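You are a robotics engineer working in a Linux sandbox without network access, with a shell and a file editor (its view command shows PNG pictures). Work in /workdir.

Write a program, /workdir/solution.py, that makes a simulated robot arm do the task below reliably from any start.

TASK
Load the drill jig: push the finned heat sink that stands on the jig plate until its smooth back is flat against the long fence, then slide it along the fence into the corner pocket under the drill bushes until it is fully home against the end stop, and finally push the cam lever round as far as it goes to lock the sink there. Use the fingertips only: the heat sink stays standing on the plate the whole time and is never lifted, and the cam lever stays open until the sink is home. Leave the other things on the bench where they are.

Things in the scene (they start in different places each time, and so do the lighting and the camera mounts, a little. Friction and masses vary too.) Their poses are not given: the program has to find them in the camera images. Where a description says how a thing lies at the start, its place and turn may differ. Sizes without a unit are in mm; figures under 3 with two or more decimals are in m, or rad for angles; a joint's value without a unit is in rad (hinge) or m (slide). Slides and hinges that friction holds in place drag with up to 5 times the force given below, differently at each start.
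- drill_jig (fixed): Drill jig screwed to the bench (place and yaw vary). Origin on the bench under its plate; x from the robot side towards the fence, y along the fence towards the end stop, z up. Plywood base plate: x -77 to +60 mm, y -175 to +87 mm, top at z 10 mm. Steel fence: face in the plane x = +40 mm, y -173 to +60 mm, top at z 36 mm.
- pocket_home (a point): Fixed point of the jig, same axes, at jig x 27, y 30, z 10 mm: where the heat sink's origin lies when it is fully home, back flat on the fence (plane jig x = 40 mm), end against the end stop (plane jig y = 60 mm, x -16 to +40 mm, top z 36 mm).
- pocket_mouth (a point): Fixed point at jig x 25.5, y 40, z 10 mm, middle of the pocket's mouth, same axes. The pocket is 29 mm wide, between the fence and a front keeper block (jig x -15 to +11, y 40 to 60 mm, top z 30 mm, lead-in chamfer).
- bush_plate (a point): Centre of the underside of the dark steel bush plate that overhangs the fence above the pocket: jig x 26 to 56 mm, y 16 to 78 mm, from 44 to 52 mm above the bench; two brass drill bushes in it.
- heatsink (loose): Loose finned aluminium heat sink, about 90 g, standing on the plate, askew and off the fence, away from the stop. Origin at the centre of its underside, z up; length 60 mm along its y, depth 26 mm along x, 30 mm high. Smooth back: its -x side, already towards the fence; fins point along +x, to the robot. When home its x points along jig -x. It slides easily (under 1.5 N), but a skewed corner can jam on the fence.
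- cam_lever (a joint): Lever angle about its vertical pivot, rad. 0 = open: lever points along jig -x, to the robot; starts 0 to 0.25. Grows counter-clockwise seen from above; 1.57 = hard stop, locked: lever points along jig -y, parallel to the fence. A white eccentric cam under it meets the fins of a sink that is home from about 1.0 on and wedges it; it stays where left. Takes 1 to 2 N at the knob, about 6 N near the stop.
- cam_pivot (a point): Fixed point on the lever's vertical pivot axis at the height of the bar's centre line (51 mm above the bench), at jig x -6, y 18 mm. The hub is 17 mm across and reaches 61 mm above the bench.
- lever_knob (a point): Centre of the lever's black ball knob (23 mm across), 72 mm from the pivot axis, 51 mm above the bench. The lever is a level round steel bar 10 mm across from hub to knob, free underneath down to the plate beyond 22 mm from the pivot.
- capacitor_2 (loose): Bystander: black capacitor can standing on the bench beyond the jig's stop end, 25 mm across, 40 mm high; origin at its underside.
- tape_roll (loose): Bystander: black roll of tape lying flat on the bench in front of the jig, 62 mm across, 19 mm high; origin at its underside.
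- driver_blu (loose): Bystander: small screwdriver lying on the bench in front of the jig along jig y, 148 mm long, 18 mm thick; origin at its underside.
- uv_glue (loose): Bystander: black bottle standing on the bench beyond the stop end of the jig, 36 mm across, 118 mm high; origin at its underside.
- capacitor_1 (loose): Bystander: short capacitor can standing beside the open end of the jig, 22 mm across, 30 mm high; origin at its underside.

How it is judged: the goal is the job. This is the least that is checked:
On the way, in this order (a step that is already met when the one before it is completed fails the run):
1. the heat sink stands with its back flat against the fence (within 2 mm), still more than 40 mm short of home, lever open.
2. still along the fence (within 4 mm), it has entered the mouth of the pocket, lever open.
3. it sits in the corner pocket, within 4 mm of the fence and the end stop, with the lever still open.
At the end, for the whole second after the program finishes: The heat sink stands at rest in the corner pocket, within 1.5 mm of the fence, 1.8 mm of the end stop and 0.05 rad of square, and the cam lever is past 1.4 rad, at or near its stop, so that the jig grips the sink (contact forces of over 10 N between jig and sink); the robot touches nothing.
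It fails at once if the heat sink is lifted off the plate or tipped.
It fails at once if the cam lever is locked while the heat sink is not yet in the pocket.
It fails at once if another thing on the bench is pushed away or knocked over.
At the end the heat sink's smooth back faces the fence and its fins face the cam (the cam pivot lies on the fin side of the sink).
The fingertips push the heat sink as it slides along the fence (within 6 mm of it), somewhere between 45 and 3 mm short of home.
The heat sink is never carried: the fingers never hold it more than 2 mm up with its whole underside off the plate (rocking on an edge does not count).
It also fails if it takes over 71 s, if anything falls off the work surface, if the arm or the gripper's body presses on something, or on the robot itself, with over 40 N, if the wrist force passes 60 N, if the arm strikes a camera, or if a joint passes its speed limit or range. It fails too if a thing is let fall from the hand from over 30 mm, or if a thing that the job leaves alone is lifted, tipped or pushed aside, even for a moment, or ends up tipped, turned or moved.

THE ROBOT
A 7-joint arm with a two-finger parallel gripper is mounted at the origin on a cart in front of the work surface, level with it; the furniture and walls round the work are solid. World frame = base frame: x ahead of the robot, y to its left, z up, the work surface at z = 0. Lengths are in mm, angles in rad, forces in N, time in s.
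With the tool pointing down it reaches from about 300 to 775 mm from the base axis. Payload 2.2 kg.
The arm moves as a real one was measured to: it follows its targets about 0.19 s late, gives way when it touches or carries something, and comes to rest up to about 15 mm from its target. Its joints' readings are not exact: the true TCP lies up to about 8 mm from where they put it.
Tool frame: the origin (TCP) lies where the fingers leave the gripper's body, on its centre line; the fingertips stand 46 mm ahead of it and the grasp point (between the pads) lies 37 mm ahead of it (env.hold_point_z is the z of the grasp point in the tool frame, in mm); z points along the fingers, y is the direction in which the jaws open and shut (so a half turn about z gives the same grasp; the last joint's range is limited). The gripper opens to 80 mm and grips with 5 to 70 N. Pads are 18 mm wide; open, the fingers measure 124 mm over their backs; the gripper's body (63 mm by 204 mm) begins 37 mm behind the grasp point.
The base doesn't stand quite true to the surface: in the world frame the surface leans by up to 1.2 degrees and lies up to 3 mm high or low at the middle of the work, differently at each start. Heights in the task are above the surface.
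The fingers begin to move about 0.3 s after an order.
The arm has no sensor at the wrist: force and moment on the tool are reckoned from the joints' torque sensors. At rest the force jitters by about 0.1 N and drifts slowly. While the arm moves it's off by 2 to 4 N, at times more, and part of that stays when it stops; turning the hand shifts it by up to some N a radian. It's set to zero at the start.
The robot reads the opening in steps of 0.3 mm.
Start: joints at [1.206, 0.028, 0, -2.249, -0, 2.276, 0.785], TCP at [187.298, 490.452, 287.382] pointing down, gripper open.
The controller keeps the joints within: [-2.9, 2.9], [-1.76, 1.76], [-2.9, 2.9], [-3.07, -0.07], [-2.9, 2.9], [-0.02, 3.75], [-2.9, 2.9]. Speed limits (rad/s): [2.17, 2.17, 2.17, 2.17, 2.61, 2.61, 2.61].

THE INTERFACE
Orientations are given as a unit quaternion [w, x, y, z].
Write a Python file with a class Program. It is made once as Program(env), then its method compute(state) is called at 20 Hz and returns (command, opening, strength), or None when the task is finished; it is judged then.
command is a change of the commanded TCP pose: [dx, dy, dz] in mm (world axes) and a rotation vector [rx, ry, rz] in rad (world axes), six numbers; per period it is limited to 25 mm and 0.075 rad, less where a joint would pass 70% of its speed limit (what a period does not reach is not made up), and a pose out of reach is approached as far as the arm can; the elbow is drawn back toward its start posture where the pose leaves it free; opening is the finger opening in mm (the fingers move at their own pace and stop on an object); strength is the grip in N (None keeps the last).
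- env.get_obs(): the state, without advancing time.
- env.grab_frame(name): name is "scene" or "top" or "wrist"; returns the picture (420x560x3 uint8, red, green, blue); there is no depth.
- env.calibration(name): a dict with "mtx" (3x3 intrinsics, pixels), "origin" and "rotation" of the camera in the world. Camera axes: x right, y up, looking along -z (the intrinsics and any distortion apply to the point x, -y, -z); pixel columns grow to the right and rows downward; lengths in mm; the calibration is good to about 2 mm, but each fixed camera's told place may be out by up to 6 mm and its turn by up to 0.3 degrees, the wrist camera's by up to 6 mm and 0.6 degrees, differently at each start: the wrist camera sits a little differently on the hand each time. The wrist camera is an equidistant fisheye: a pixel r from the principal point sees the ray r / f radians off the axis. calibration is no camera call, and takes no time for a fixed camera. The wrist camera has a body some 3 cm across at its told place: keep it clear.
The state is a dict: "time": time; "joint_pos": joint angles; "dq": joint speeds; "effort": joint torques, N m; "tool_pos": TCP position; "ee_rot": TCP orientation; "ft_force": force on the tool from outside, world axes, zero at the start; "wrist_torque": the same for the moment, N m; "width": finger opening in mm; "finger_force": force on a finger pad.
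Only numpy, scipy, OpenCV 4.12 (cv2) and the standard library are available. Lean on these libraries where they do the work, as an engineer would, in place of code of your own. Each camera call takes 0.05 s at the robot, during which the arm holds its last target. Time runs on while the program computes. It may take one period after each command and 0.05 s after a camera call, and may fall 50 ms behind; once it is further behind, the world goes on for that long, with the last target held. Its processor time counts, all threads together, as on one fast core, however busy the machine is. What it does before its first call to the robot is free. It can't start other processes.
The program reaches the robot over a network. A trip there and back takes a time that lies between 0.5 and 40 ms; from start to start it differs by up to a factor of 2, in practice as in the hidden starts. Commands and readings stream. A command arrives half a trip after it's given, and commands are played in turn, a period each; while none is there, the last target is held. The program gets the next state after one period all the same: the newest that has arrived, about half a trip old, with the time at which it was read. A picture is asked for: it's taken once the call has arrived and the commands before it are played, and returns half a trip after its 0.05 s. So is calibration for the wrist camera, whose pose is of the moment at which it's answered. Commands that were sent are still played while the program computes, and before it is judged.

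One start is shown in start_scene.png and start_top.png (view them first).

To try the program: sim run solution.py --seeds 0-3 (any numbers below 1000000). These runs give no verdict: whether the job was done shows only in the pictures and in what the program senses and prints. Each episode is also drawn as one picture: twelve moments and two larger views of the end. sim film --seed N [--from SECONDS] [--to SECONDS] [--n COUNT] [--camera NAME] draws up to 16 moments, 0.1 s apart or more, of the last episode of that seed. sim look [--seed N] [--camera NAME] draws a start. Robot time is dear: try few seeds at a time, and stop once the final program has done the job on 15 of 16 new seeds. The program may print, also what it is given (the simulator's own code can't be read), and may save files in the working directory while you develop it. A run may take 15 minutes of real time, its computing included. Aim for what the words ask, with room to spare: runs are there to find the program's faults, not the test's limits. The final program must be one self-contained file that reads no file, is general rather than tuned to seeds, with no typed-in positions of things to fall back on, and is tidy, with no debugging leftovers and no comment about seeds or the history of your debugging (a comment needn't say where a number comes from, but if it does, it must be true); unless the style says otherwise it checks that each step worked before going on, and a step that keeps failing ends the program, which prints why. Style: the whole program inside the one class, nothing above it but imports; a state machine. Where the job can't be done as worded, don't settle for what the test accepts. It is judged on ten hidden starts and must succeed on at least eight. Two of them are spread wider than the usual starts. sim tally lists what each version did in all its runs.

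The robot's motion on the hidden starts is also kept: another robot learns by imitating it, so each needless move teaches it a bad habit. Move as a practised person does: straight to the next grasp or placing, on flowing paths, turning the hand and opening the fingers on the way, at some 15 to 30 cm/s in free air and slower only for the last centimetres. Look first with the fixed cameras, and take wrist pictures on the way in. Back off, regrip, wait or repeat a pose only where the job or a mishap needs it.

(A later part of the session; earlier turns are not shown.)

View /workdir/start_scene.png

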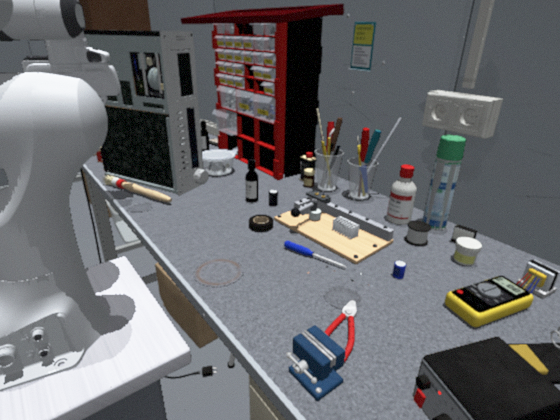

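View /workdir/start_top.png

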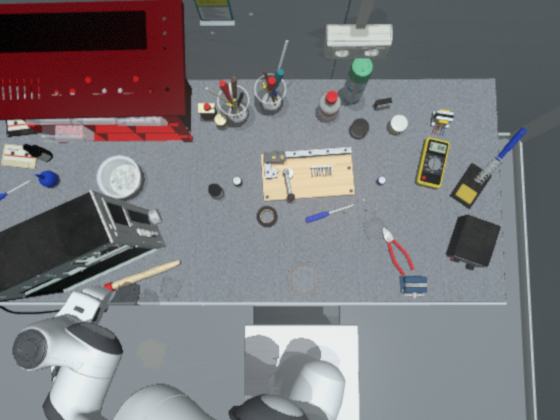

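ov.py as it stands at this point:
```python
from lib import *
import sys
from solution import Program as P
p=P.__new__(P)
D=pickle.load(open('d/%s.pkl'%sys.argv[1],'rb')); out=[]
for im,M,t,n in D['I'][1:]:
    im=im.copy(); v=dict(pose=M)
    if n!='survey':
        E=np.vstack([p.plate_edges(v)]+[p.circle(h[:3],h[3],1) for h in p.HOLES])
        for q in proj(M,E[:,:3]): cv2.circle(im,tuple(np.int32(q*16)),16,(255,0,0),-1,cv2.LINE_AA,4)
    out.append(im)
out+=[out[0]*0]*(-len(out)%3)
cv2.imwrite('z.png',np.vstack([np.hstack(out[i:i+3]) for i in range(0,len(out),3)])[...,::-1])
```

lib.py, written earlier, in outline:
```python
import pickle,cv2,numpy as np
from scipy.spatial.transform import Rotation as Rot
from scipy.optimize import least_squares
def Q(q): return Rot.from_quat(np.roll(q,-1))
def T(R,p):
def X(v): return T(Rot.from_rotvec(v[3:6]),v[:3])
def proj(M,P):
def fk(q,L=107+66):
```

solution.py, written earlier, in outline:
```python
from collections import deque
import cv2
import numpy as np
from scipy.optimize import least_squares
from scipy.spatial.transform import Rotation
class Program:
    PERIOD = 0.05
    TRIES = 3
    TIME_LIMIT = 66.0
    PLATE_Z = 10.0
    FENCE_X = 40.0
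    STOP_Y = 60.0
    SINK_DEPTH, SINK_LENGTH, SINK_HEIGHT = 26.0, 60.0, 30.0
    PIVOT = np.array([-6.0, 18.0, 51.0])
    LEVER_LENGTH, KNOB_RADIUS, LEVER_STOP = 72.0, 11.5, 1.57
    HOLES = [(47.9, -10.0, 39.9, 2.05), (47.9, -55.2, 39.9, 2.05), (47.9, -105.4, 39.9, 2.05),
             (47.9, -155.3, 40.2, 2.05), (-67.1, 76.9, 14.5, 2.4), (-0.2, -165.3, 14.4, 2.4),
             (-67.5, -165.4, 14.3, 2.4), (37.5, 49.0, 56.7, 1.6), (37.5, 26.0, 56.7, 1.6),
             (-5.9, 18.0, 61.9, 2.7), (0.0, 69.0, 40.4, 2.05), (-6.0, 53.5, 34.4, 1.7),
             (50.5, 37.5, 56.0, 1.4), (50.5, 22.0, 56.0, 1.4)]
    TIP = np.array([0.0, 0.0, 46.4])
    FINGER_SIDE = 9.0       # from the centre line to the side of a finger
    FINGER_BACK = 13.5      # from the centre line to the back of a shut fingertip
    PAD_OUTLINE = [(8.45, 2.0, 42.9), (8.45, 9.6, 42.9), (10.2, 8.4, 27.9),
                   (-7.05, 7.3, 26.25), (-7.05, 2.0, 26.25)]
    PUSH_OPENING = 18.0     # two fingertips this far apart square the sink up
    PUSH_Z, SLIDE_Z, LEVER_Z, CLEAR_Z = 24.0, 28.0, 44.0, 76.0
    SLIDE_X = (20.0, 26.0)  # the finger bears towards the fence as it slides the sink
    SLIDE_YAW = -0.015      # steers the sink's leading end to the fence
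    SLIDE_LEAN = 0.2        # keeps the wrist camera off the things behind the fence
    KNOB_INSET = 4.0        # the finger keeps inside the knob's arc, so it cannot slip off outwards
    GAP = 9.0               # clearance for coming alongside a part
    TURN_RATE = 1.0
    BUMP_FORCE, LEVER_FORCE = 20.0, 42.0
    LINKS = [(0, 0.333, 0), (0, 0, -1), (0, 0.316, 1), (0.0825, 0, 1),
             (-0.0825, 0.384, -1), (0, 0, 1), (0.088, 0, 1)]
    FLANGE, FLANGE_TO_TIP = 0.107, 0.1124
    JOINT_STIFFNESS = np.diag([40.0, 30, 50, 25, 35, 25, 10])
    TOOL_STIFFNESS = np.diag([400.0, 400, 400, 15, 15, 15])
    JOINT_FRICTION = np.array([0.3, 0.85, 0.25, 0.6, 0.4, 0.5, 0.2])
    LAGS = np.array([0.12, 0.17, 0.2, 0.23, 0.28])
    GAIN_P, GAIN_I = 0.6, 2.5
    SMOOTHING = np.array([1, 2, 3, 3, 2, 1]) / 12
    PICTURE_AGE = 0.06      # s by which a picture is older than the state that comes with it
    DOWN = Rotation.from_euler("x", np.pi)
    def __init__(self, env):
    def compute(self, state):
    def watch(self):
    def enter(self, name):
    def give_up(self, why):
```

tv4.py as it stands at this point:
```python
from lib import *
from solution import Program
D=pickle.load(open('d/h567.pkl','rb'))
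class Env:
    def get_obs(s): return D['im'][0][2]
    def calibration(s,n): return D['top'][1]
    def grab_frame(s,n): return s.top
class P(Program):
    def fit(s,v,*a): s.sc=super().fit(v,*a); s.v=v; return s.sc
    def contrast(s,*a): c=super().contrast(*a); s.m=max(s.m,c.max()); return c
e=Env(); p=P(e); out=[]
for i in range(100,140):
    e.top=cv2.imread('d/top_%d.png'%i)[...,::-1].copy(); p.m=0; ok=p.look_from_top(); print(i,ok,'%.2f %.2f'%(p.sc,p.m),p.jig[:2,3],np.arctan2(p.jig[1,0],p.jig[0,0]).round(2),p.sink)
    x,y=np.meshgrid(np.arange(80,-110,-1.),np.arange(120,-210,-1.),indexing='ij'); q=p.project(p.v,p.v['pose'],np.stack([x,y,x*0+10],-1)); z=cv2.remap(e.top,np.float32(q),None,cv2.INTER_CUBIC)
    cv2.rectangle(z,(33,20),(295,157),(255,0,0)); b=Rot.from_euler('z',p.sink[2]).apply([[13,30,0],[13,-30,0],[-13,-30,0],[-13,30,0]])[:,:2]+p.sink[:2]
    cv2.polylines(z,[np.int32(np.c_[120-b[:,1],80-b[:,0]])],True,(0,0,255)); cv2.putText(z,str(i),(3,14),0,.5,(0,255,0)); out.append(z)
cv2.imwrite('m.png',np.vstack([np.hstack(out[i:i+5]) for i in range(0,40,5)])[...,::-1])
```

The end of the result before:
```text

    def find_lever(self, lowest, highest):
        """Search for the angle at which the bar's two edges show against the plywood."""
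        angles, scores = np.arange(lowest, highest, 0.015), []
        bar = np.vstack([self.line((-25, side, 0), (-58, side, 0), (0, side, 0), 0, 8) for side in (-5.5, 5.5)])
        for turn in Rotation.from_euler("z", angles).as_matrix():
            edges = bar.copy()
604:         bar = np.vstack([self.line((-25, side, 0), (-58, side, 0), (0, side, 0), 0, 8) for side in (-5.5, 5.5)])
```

```bash
cd /workdir; sed -i '604s/ for side in/\n                         for side in/' solution.py; sim run solution.py --seeds 5000-5015 | tee d/final.txt | cut -c1-150; cat > fin.py <<'E'
import cv2,numpy as np,glob
ims=[cv2.imread(sorted(glob.glob('pics/film_*_%d.png'%s))[-1]) for s in range(5000,5016)]
w=[i[675:1060,200:600] for i in ims]; cv2.imwrite('m.png',np.vstack([np.hstack(w[k:k+4]) for k in range(0,16,4)]))
w=[i[760:1010,740:1120] for i in ims]; cv2.imwrite('z.png',np.vstack([np.hstack(w[k:k+4]) for k in range(0,16,4)]))
E
python3 fin.py; sim tally
```

View /workdir/m.png

View /workdir/z.png

```text
seed 5000: ran (16.69 s, 0.23 s of it while the program computed)
  peaks (forces smoothed over 0.04 s; joint_speed as a share of its limit): {'wrist_N': 18.2, 'joint_speed': 0.41}
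  printed:
    The sink is home and the lever is locked at 1.59 rad.
seed 5001: ran (19.94 s, 0.19 s of it while the program computed)
  peaks (forces smoothed over 0.04 s; joint_speed as a share of its limit): {'wrist_N': 16.78, 'joint_speed': 0.43}
  printed:
    Trying again after push_to_fence: the push ended 7.4 mm short of the fence.
    The sink is home and the lever is locked at 1.59 rad.
seed 5002: ran (17.46 s, 0.25 s of it while the program computed)
  peaks (forces smoothed over 0.04 s; joint_speed as a share of its limit): {'wrist_N': 18.64, 'joint_speed': 0.43}
  printed:
    The sink is home and the lever is locked at 1.58 rad.
seed 5003: ran (17.32 s, 0.26 s of it while the program computed)
  peaks (forces smoothed over 0.04 s; joint_speed as a share of its limit): {'wrist_N': 14.92, 'joint_speed': 0.41}
  printed:
    The sink is home and the lever is locked at 1.59 rad.
seed 5004: ran (17.53 s, 0.17 s of it while the program computed)
  peaks (forces smoothed over 0.04 s; joint_speed as a share of its limit): {'wrist_N': 17.85, 'joint_speed': 0.41}
  printed:
    The sink is home and the lever is locked at 1.58 rad.
seed 5005: ran (18.21 s, 0.09 s of it while the program computed)
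  peaks (forces smoothed over 0.04 s; joint_speed as a share of its limit): {'wrist_N': 17.28, 'joint_speed': 0.43}
  printed:
    The sink is home and the lever is locked at 1.59 rad.
seed 5006: ran (16.64 s, 0.07 s of it while the program computed)
  peaks (forces smoothed over 0.04 s; joint_speed as a share of its limit): {'wrist_N': 18.45, 'joint_speed': 0.44}
  printed:
    The sink is home and the lever is locked at 1.58 rad.
seed 5007: ran (17.5 s, 0.23 s of it while the program computed)
  peaks (forces smoothed over 0.04 s; joint_speed as a share of its limit): {'wrist_N': 16.5, 'joint_speed': 0.44}
  printed:
    The sink is home and the lever is locked at 1.60 rad.
seed 5008: ran (17.02 s)
  peaks (forces smoothed over 0.04 s; joint_speed as a share of its limit): {'wrist_N': 16.81, 'joint_speed': 0.43}
  printed:
    The sink is home and the lever is locked at 1.59 rad.
seed 5009: ran (17.64 s, 0.12 s of it while the program computed)
  peaks (forces smoothed over 0.04 s; joint_speed as a share of its limit): {'wrist_N': 17.71, 'joint_speed': 0.42}
  printed:
    The sink is home and the lever is locked at 1.58 rad.
seed 5010: ran (1.73 s, 0.25 s of it while the program computed)
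  peaks (forces smoothed over 0.04 s; joint_speed as a share of its limit): {'wrist_N': 0.03, 'joint_speed': 0.0}
  printed:
    Trying again after survey: the top camera does not show the jig and the sink.
    Trying again after survey: the top camera does not show the jig and the sink.
    Stopped in survey: the top camera does not show the jig and the sink.
seed 5011: ran (16.97 s, 0.16 s of it while the program computed)
  peaks (forces smoothed over 0.04 s; joint_speed as a share of its limit): {'wrist_N': 18.0, 'joint_speed': 0.41}
  printed:
    The sink is home and the lever is locked at 1.58 rad.
seed 5012: ran (16.54 s, 0.24 s of it while the program computed)
  peaks (forces smoothed over 0.04 s; joint_speed as a share of its limit): {'wrist_N': 17.05, 'joint_speed': 0.43}
  printed:
    The sink is home and the lever is locked at 1.58 rad.
seed 5013: ran (17.18 s, 0.06 s of it while the program computed)
  peaks (forces smoothed over 0.04 s; joint_speed as a share of its limit): {'wrist_N': 17.52, 'joint_speed': 0.43}
  printed:
    The sink is home and the lever is locked at 1.58 rad.
seed 5014: ran (17.32 s, 0.12 s of it while the program computed)
  peaks (forces smoothed over 0.04 s; joint_speed as a share of its limit): {'wrist_N': 16.18, 'joint_speed': 0.42}
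  printed:
    The sink is home and the lever is locked at 1.58 rad.
seed 5015: ran (16.38 s, 0.12 s of it while the program computed)
  peaks (forces smoothed over 0.04 s; joint_speed as a share of its limit): {'wrist_N': 16.24, 'joint_speed': 0.43}
  printed:
    The sink is home and the lever is locked at 1.59 rad.
seed 5000 drawn, picture: /workdir/pics/film_30_5000.png
seed 5001 drawn, picture: /workdir/pics/film_30_5001.png
seed 5002 drawn, picture: /workdir/pics/film_30_5002.png
seed 5003 drawn, picture: /workdir/pics/film_30_5003.png
seed 5004 drawn, picture: /workdir/pics/film_30_5004.png
seed 5005 drawn, picture: /workdir/pics/film_30_5005.png
seed 5006 drawn, picture: /workdir/pics/film_30_5006.png
seed 5007 drawn, picture: /workdir/pics/film_30_5007.png
seed 5008 drawn, picture: /workdir/pics/film_30_5008.png
seed 5009 drawn, picture: /workdir/pics/film_30_5009.png
seed 5011 drawn, picture: /workdir/pics/film_30_5011.png
seed 5012 drawn, picture: /workdir/pics/film_30_5012.png
seed 5013 drawn, picture: /workdir/pics/film_30_5013.png
seed 5014 drawn, picture: /workdir/pics/film_30_5014.png
seed 5015 drawn, picture: /workdir/pics/film_30_5015.png
16 run
version 1, probe.py: 2 runs, on seeds 0-1; peak wrist force 0 N, highest fall 0 mm, largest shift of a thing to be left alone 0 mm
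version 2, probe.py: 1 runs, on seeds 2; peak wrist force 1 N, highest fall 0 mm, largest shift of a thing to be left alone 0 mm
version 3, dev.py: 1 runs, on seeds 2; peak wrist force 59 N, highest fall 0 mm, largest shift of a thing to be left alone 0 mm
version 4, dev.py: 1 runs, on seeds 4; peak wrist force 16 N, highest fall 0 mm, largest shift of a thing to be left alone 0 mm
version 5, dev.py: 3 runs, on seeds 7-9; peak wrist force 16 N, highest fall 0 mm, largest shift of a thing to be left alone 0 mm
version 6, dev.py: 5 runs, on seeds 100,111,126,136,138; peak wrist force 18 N, highest fall 0 mm, largest shift of a thing to be left alone 0 mm
version 7, dev.py: 1 runs, on seeds 132; peak wrist force 14 N, highest fall 0 mm, largest shift of a thing to be left alone 0 mm
version 8, solution.py as it stands: 16 runs, on seeds 5000-5015; peak wrist force 19 N, highest fall 0 mm, largest shift of a thing to be left alone 0 mm
Traceback (most recent call last):
  File "/workdir/fin.py", line 2, in <module>
    ims=[cv2.imread(sorted(glob.glob('pics/film_*_%d.png'%s))[-1]) for s in range(5000,5016)]
                    ~~~~~~~~~~~~~~~~~~~~~~~~~~~~~~~~~~~~~~~~~^^^^
IndexError: list index out of range
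```

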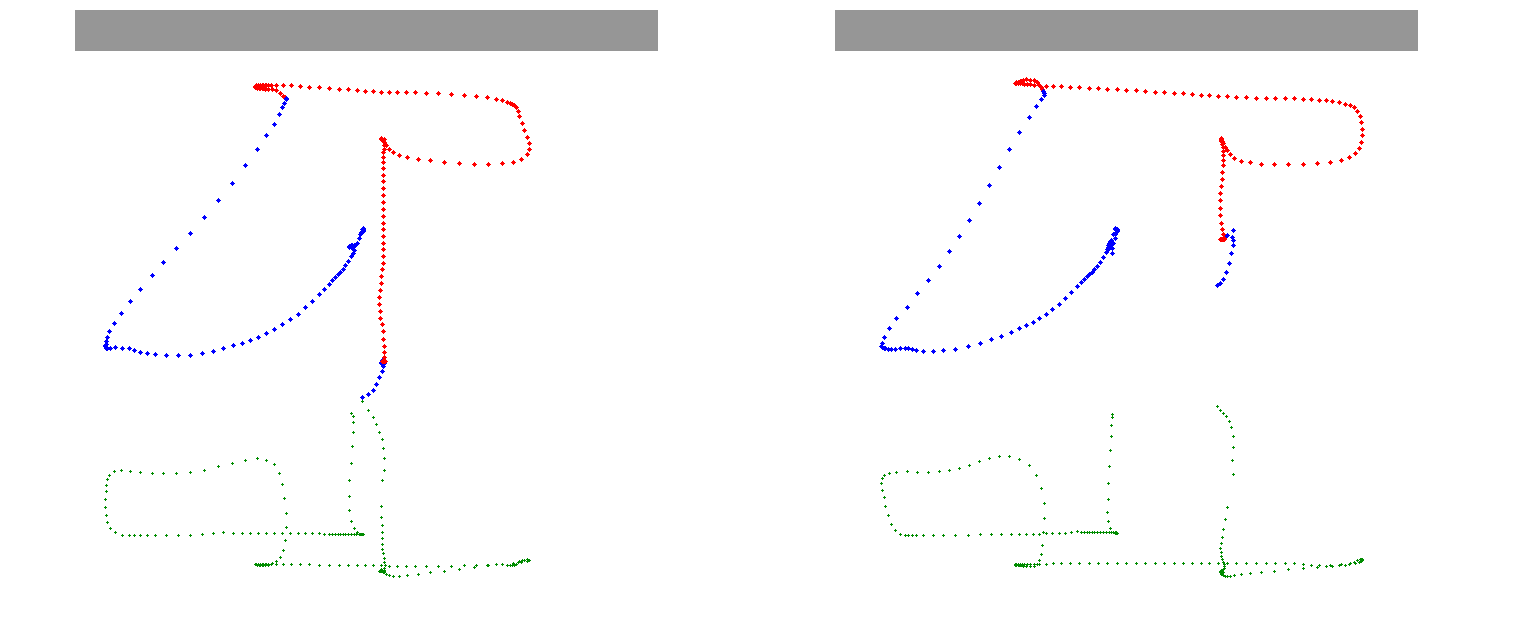

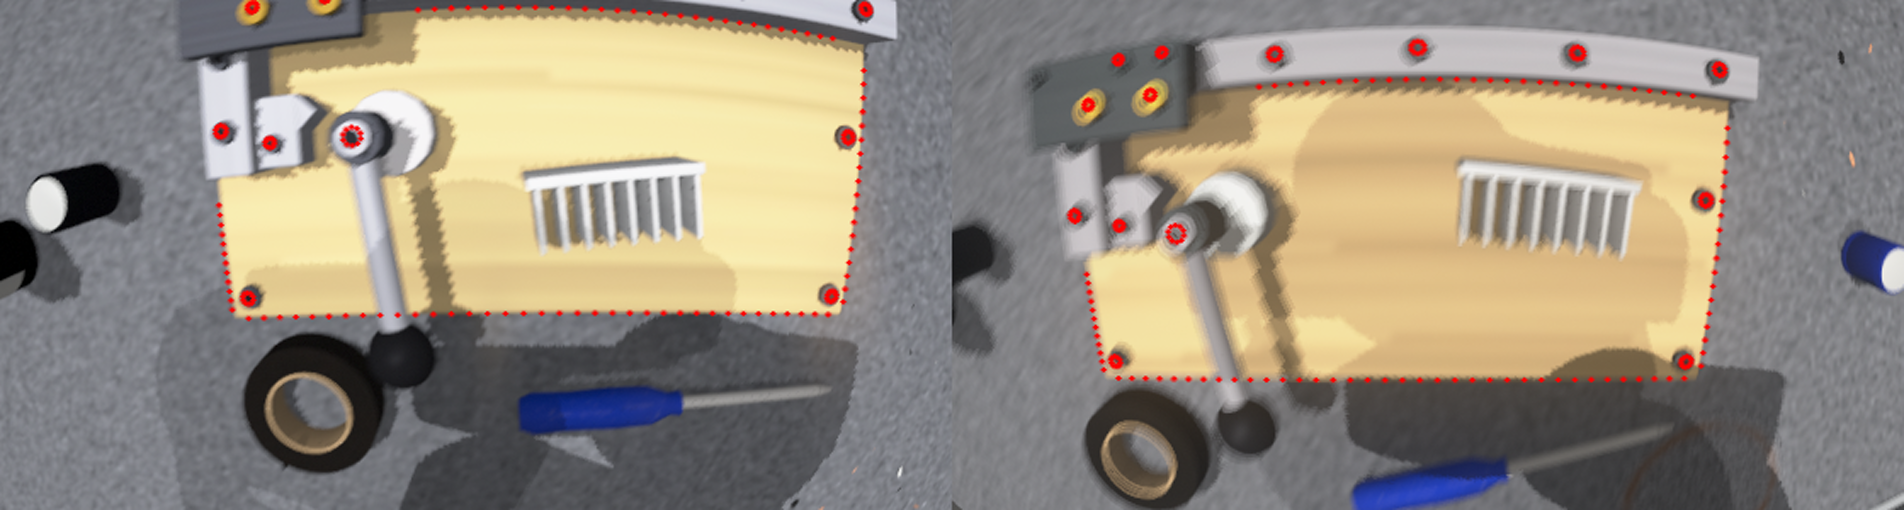

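```bash
cd /workdir; cp "$(sim look --seed 5010 --camera top | cut -d' ' -f2)" d/top_5010.png; sim film --seed 5001 --from 3.9 --to 8.4 --n 16 --camera wrist; cp $(ls -t pics/part_*_5001.png | head -1) y.png
sed -i 's/range(5000,5016)\]/range(5000,5016) if s!=5010]; ims.append(ims[0]*0)/' fin.py; python3 fin.py
python3 - <<'E'
exec(open('tv4.py').read().split('for i in range(100')[0])
im=cv2.imread('d/top_5010.png'); e.top=im[...,::-1].copy(); p.m=0; print(p.look_from_top(),p.sc,p.m)
y=cv2.cvtColor(np.uint8((p.v['layers'][0]+.1)*230),8)
for q in p.project(p.v,p.v['pose'],p.plate_edges(p.v)[:,:3]): y[int(q[1]+.5),int(q[0]+.5)]=(0,0,255)
cv2.imwrite('x.png',cv2.resize(np.hstack([im,y]),None,fx=1.6,fy=1.6))
E
```

View /workdir/x.png

View /workdir/y.png

View /workdir/m.png

```text
picture: /workdir/pics/part_2_5001.png
False 0.8297872340425532 0.11426601
```

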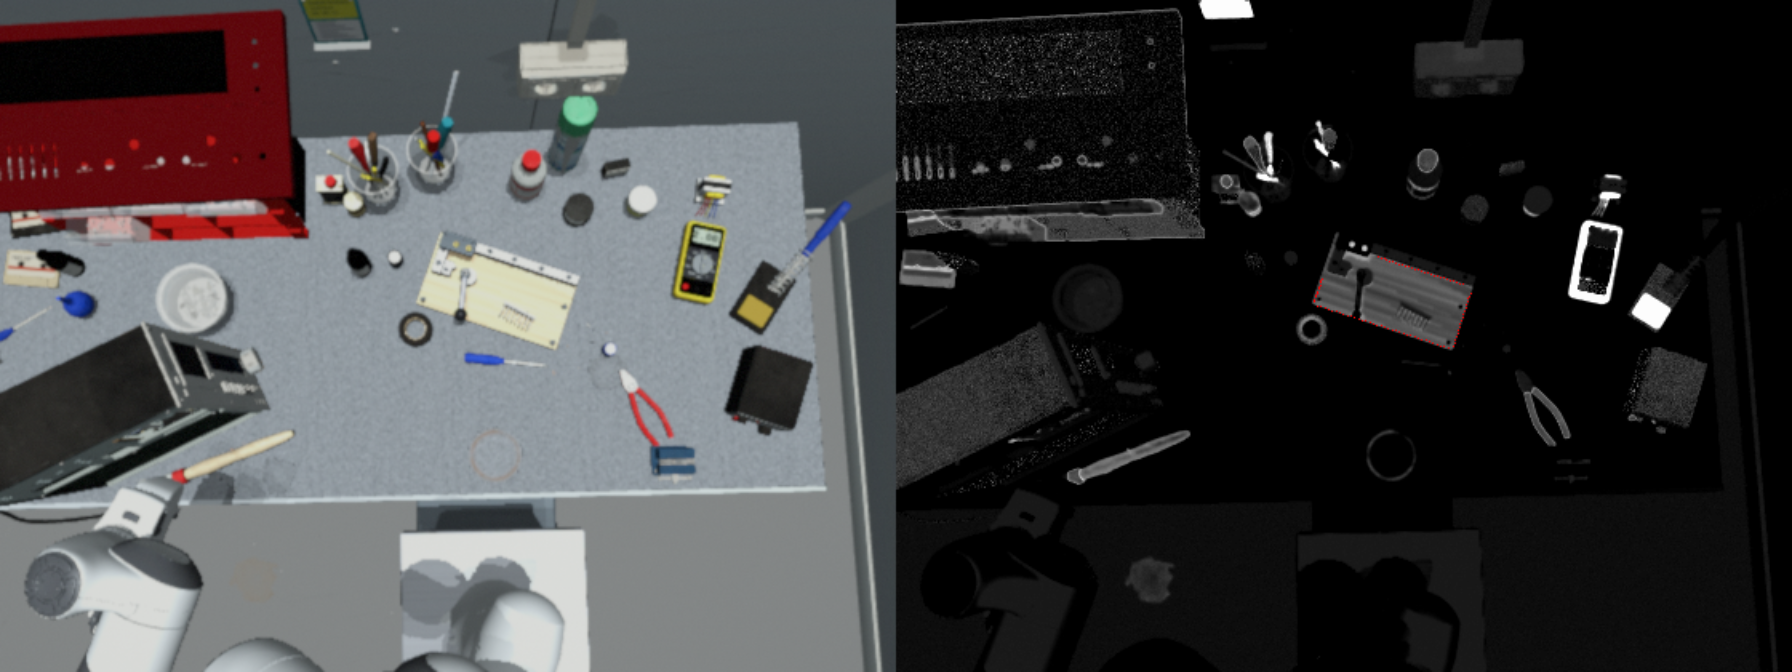

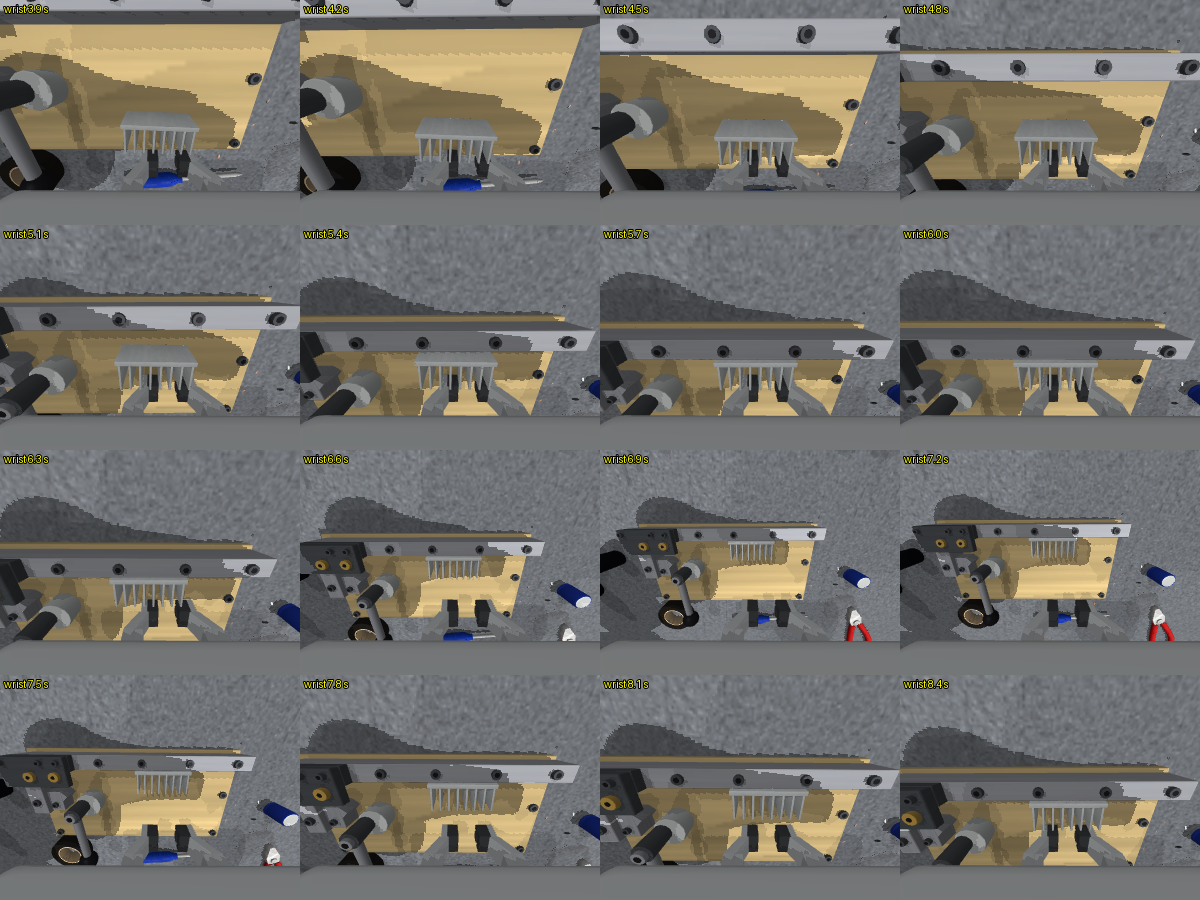

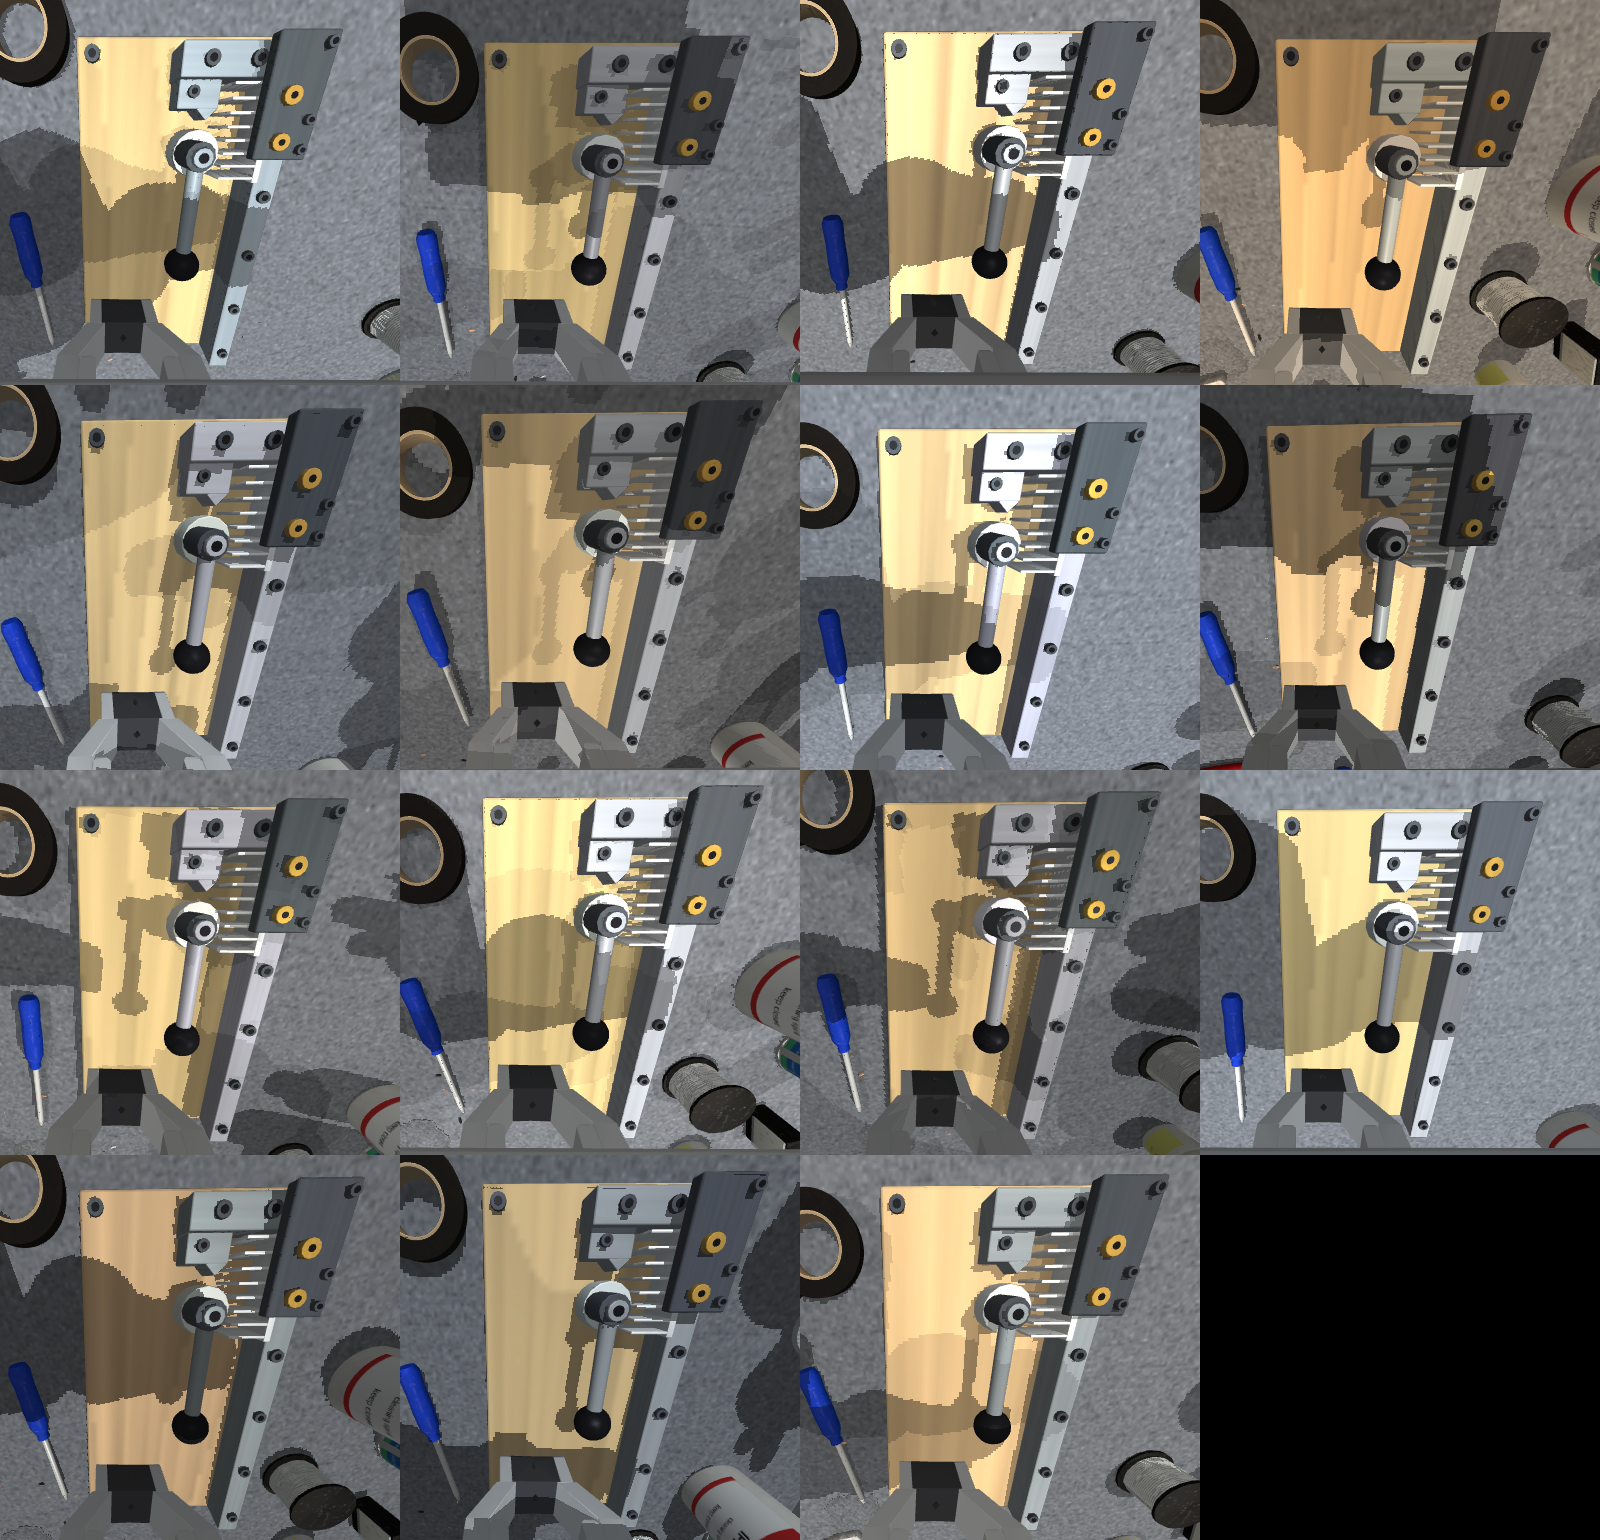

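```bash
cd /workdir; cat solution.py tail.py > dev.py; sim run dev.py --seeds 5001 | cut -c1-170 | tee d/l.txt; python3 ov.py $(grep -o 'r[0-9]*_-*[0-9]*$' d/l.txt)
```

View /workdir/z.png

```text
seed 5001: ran (16.72 s)
  peaks (forces smoothed over 0.04 s; joint_speed as a share of its limit): {'wrist_N': 16.13, 'joint_speed': 0.44}
  printed:
    0.17 -> approach [-290.3   463.19  237.98    1.14   -0.01] sink [-42.   -81.    -0.07] lever None F [-0.   0.1 -0.1]
    2.62 look approach seen [-103.3  -39.6  142.8] sp 2.2 fit 0.90 jig [513.5  46.2   3.3] [ 0.2 -0.6  4.1] tw [-0.1 -0.3  1.1]
       lever seen True 0.02249999999999984 finger 0.7545426797811062
    3.23 look approach seen [-78.7 -83.4  70.6] sp 1.6 fit 0.97 jig [513.1  45.3   2.3] [ 0.2 -0.6  4.1] tw [-0.1 -0.4  1.3]
    3.59 -> push_to_fence [-78.39 -81.49  37.74   0.    -0.01] sink [-44.   -83.    -0.04] lever 0.02 F [-1.5 -2.3  0.2]
    5.79 look push_to_fence seen [  4.7 -82.5  25.3] sp 0.5 fit 0.79 jig [512.6  45.    0.7] [ 0.2 -0.6  4.1] tw [-0.1 -0.5  1.3]
    5.79 -> go_round [  4.75 -82.57  25.25  -0.    -0.01] sink [ 26.75 -77.53   0.  ] lever 0.02 F [-5.8 -3.2  1.6]
    7.00 -> slide_home [   0.2  -133.27   29.78   -0.01    0.13] sink [ 26.75 -77.53   0.  ] lever 0.02 F [-2.3 -2.7 -1.9]
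    9.80 look slide_home seen [ 25.3 -13.7  26.8] sp 0.5 fit 0.98 jig [512.9  46.4   1.9] [ 0.4 -0.7  4.3] tw [-0.  -0.5  1.2]
    10.11 -> go_to_lever [ 25.27 -14.91  26.89  -0.01   0.2 ] sink [26.75 30.05  0.  ] lever 0.02 F [-1.7 -1.7 -1.1]
    11.61 -> lock_lever [-71.25  47.49  72.52   0.02   0.  ] sink [26.75 30.05  0.  ] lever 0.02 F [-1.6 -2.3 -1. ]
    14.36 look lock_lever seen [-31.6 -55.2  43.2] sp 0.5 fit 0.94 jig [513.   46.2   1.9] [ 0.5 -1.   4.2] tw [ 0.1 -0.2  1.3]
       lever seen True 1.5799999999999998 finger 1.5625677787097825
    The sink is home and the lever is locked at 1.58 rad.
    14.62 -> withdraw [-32.49 -55.15  42.95   1.65   0.  ] sink [26.75 30.05  0.  ] lever 1.58 F [-0.3 -0.3  0.5]
    15.42 -> done [-43.43 -49.42 103.05   1.56  -0.  ] sink [26.75 30.05  0.  ] lever 1.58 F [ 1.  -0.4 -0.6]
    saved r506_46
seed 5001 drawn, picture: /workdir/pics/film_31_5001.png
1 run
```

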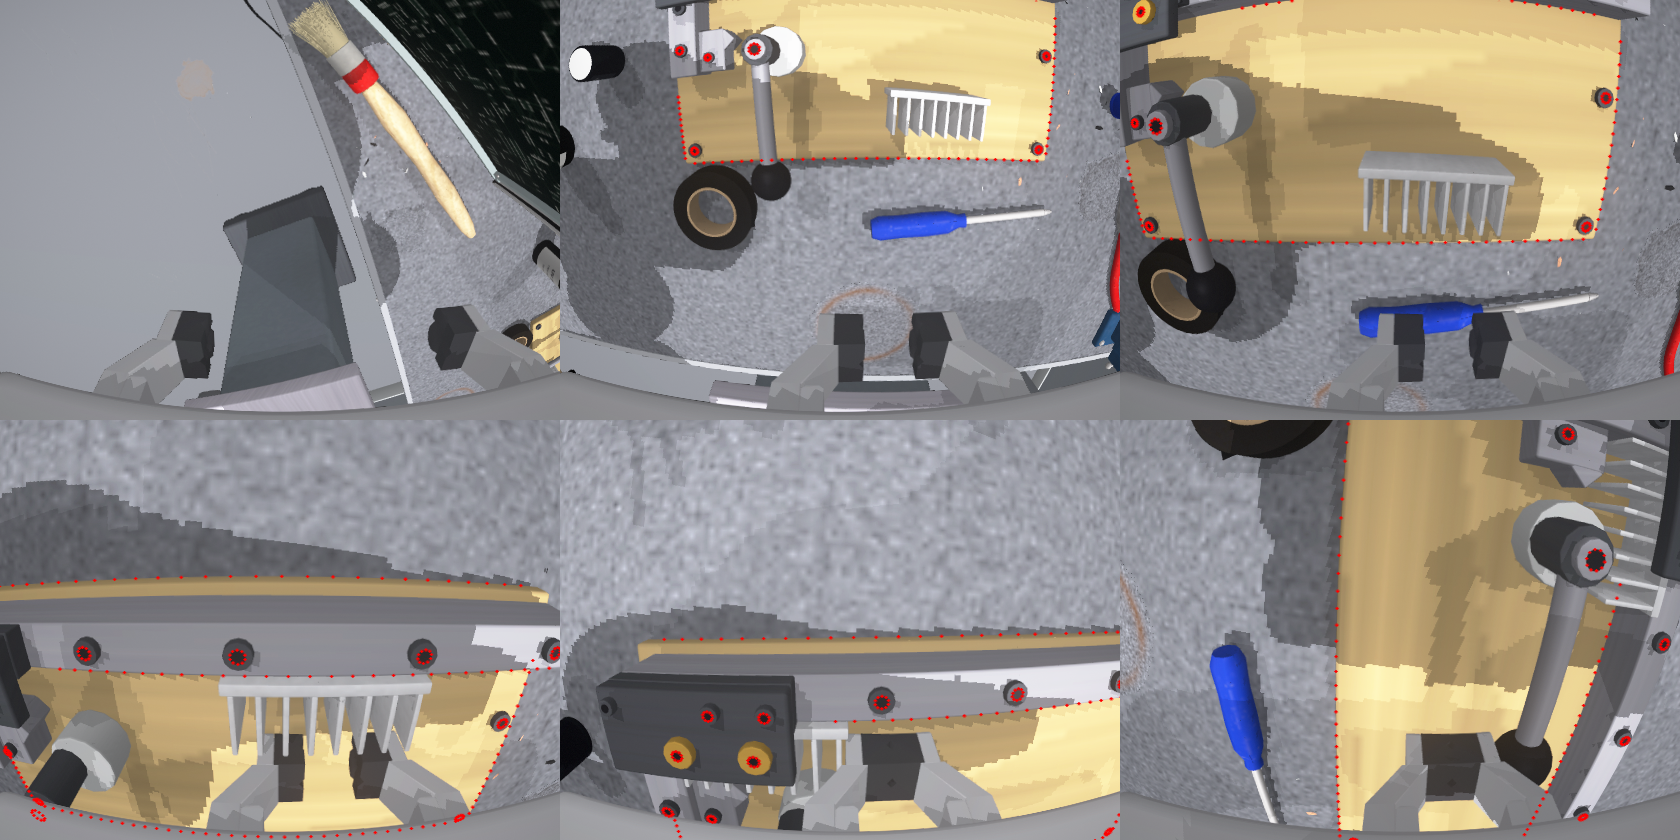

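```bash
cd /workdir; cat > tv6.py <<'E'
from lib import *
import time,sys,glob
from solution import Program
class P(Program):
    def fit(s,*a): s.sc=super().fit(*a); return s.sc
p=P.__new__(P); rng=np.random.default_rng(0); tot=bad=rej=0
for f in sorted(glob.glob('d/r*.pkl')):
    if 'r510_157' in f or 'r569_118' in f: continue
    D=pickle.load(open(f,'rb')); p.mount=D['mount']; tipof=lambda M:(inv(M)@inv(p.mount)@[0,0,46.4,1])[:3]
    for i,(im,M,t,n) in enumerate(D['I'][2:]):
        v=p.new_view(im,K,True); res=[]; tip=tipof(M); S=T(Rot.identity(),tip)
        for k in range(25):
            a=(18,18,10,.02,.02,.05) if i==0 else (2.5,2.5,2.5,.01,.01,.01)
            v['pose']=M@S@X(rng.uniform(-1,1,6)*a)@inv(S); p.sc=0; ok=p.register(v,i==0); res.append(np.r_[tipof(v['pose']),p.sc,ok])
        res=np.array(res); d=res[:,:3]-np.median(res[:,:3],0); b=(abs(d).max(1)>1.2)&(res[:,4]>0); tot+=25; bad+=b.sum(); rej+=(res[:,4]==0).sum()
        if b.any() or res[:,4].min()==0: print(f,i,n,'rej',(res[:,4]==0).sum(),'med fit %.2f'%np.median(res[:,3]),np.c_[d,res[:,3]][b][:4].round(1).tolist())
print(tot,'bad',bad,'rejected',rej)
E
OMP_NUM_THREADS=1 python3 tv6.py
```

```text
d/r484_112.pkl 0 approach rej 0 med fit 0.52 [[1.4, -0.0, 0.1, 0.4], [1.6, 0.1, 0.1, 0.4]]
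d/r484_112.pkl 3 slide_home rej 0 med fit 1.00 [[0.5, -0.7, 1.2, 0.8]]
d/r542_34.pkl 2 push_to_fence rej 1 med fit 0.79 []
d/r556_23.pkl 3 slide_home rej 0 med fit 0.98 [[0.5, -0.9, 1.6, 0.7], [0.5, -0.9, 1.6, 0.7], [0.5, -0.8, 1.5, 0.7]]
d/r583_109.pkl 1 approach rej 18 med fit 0.40 [[0.2, -1.9, 0.5, 0.5], [0.2, -1.9, 0.5, 0.5], [0.1, -1.9, 0.6, 0.5], [0.2, -1.9, 0.5, 0.5]]
d/r587_47.pkl 3 slide_home rej 0 med fit 0.98 [[0.8, -1.2, 2.2, 0.7]]
1425 bad 11 rejected 19
```

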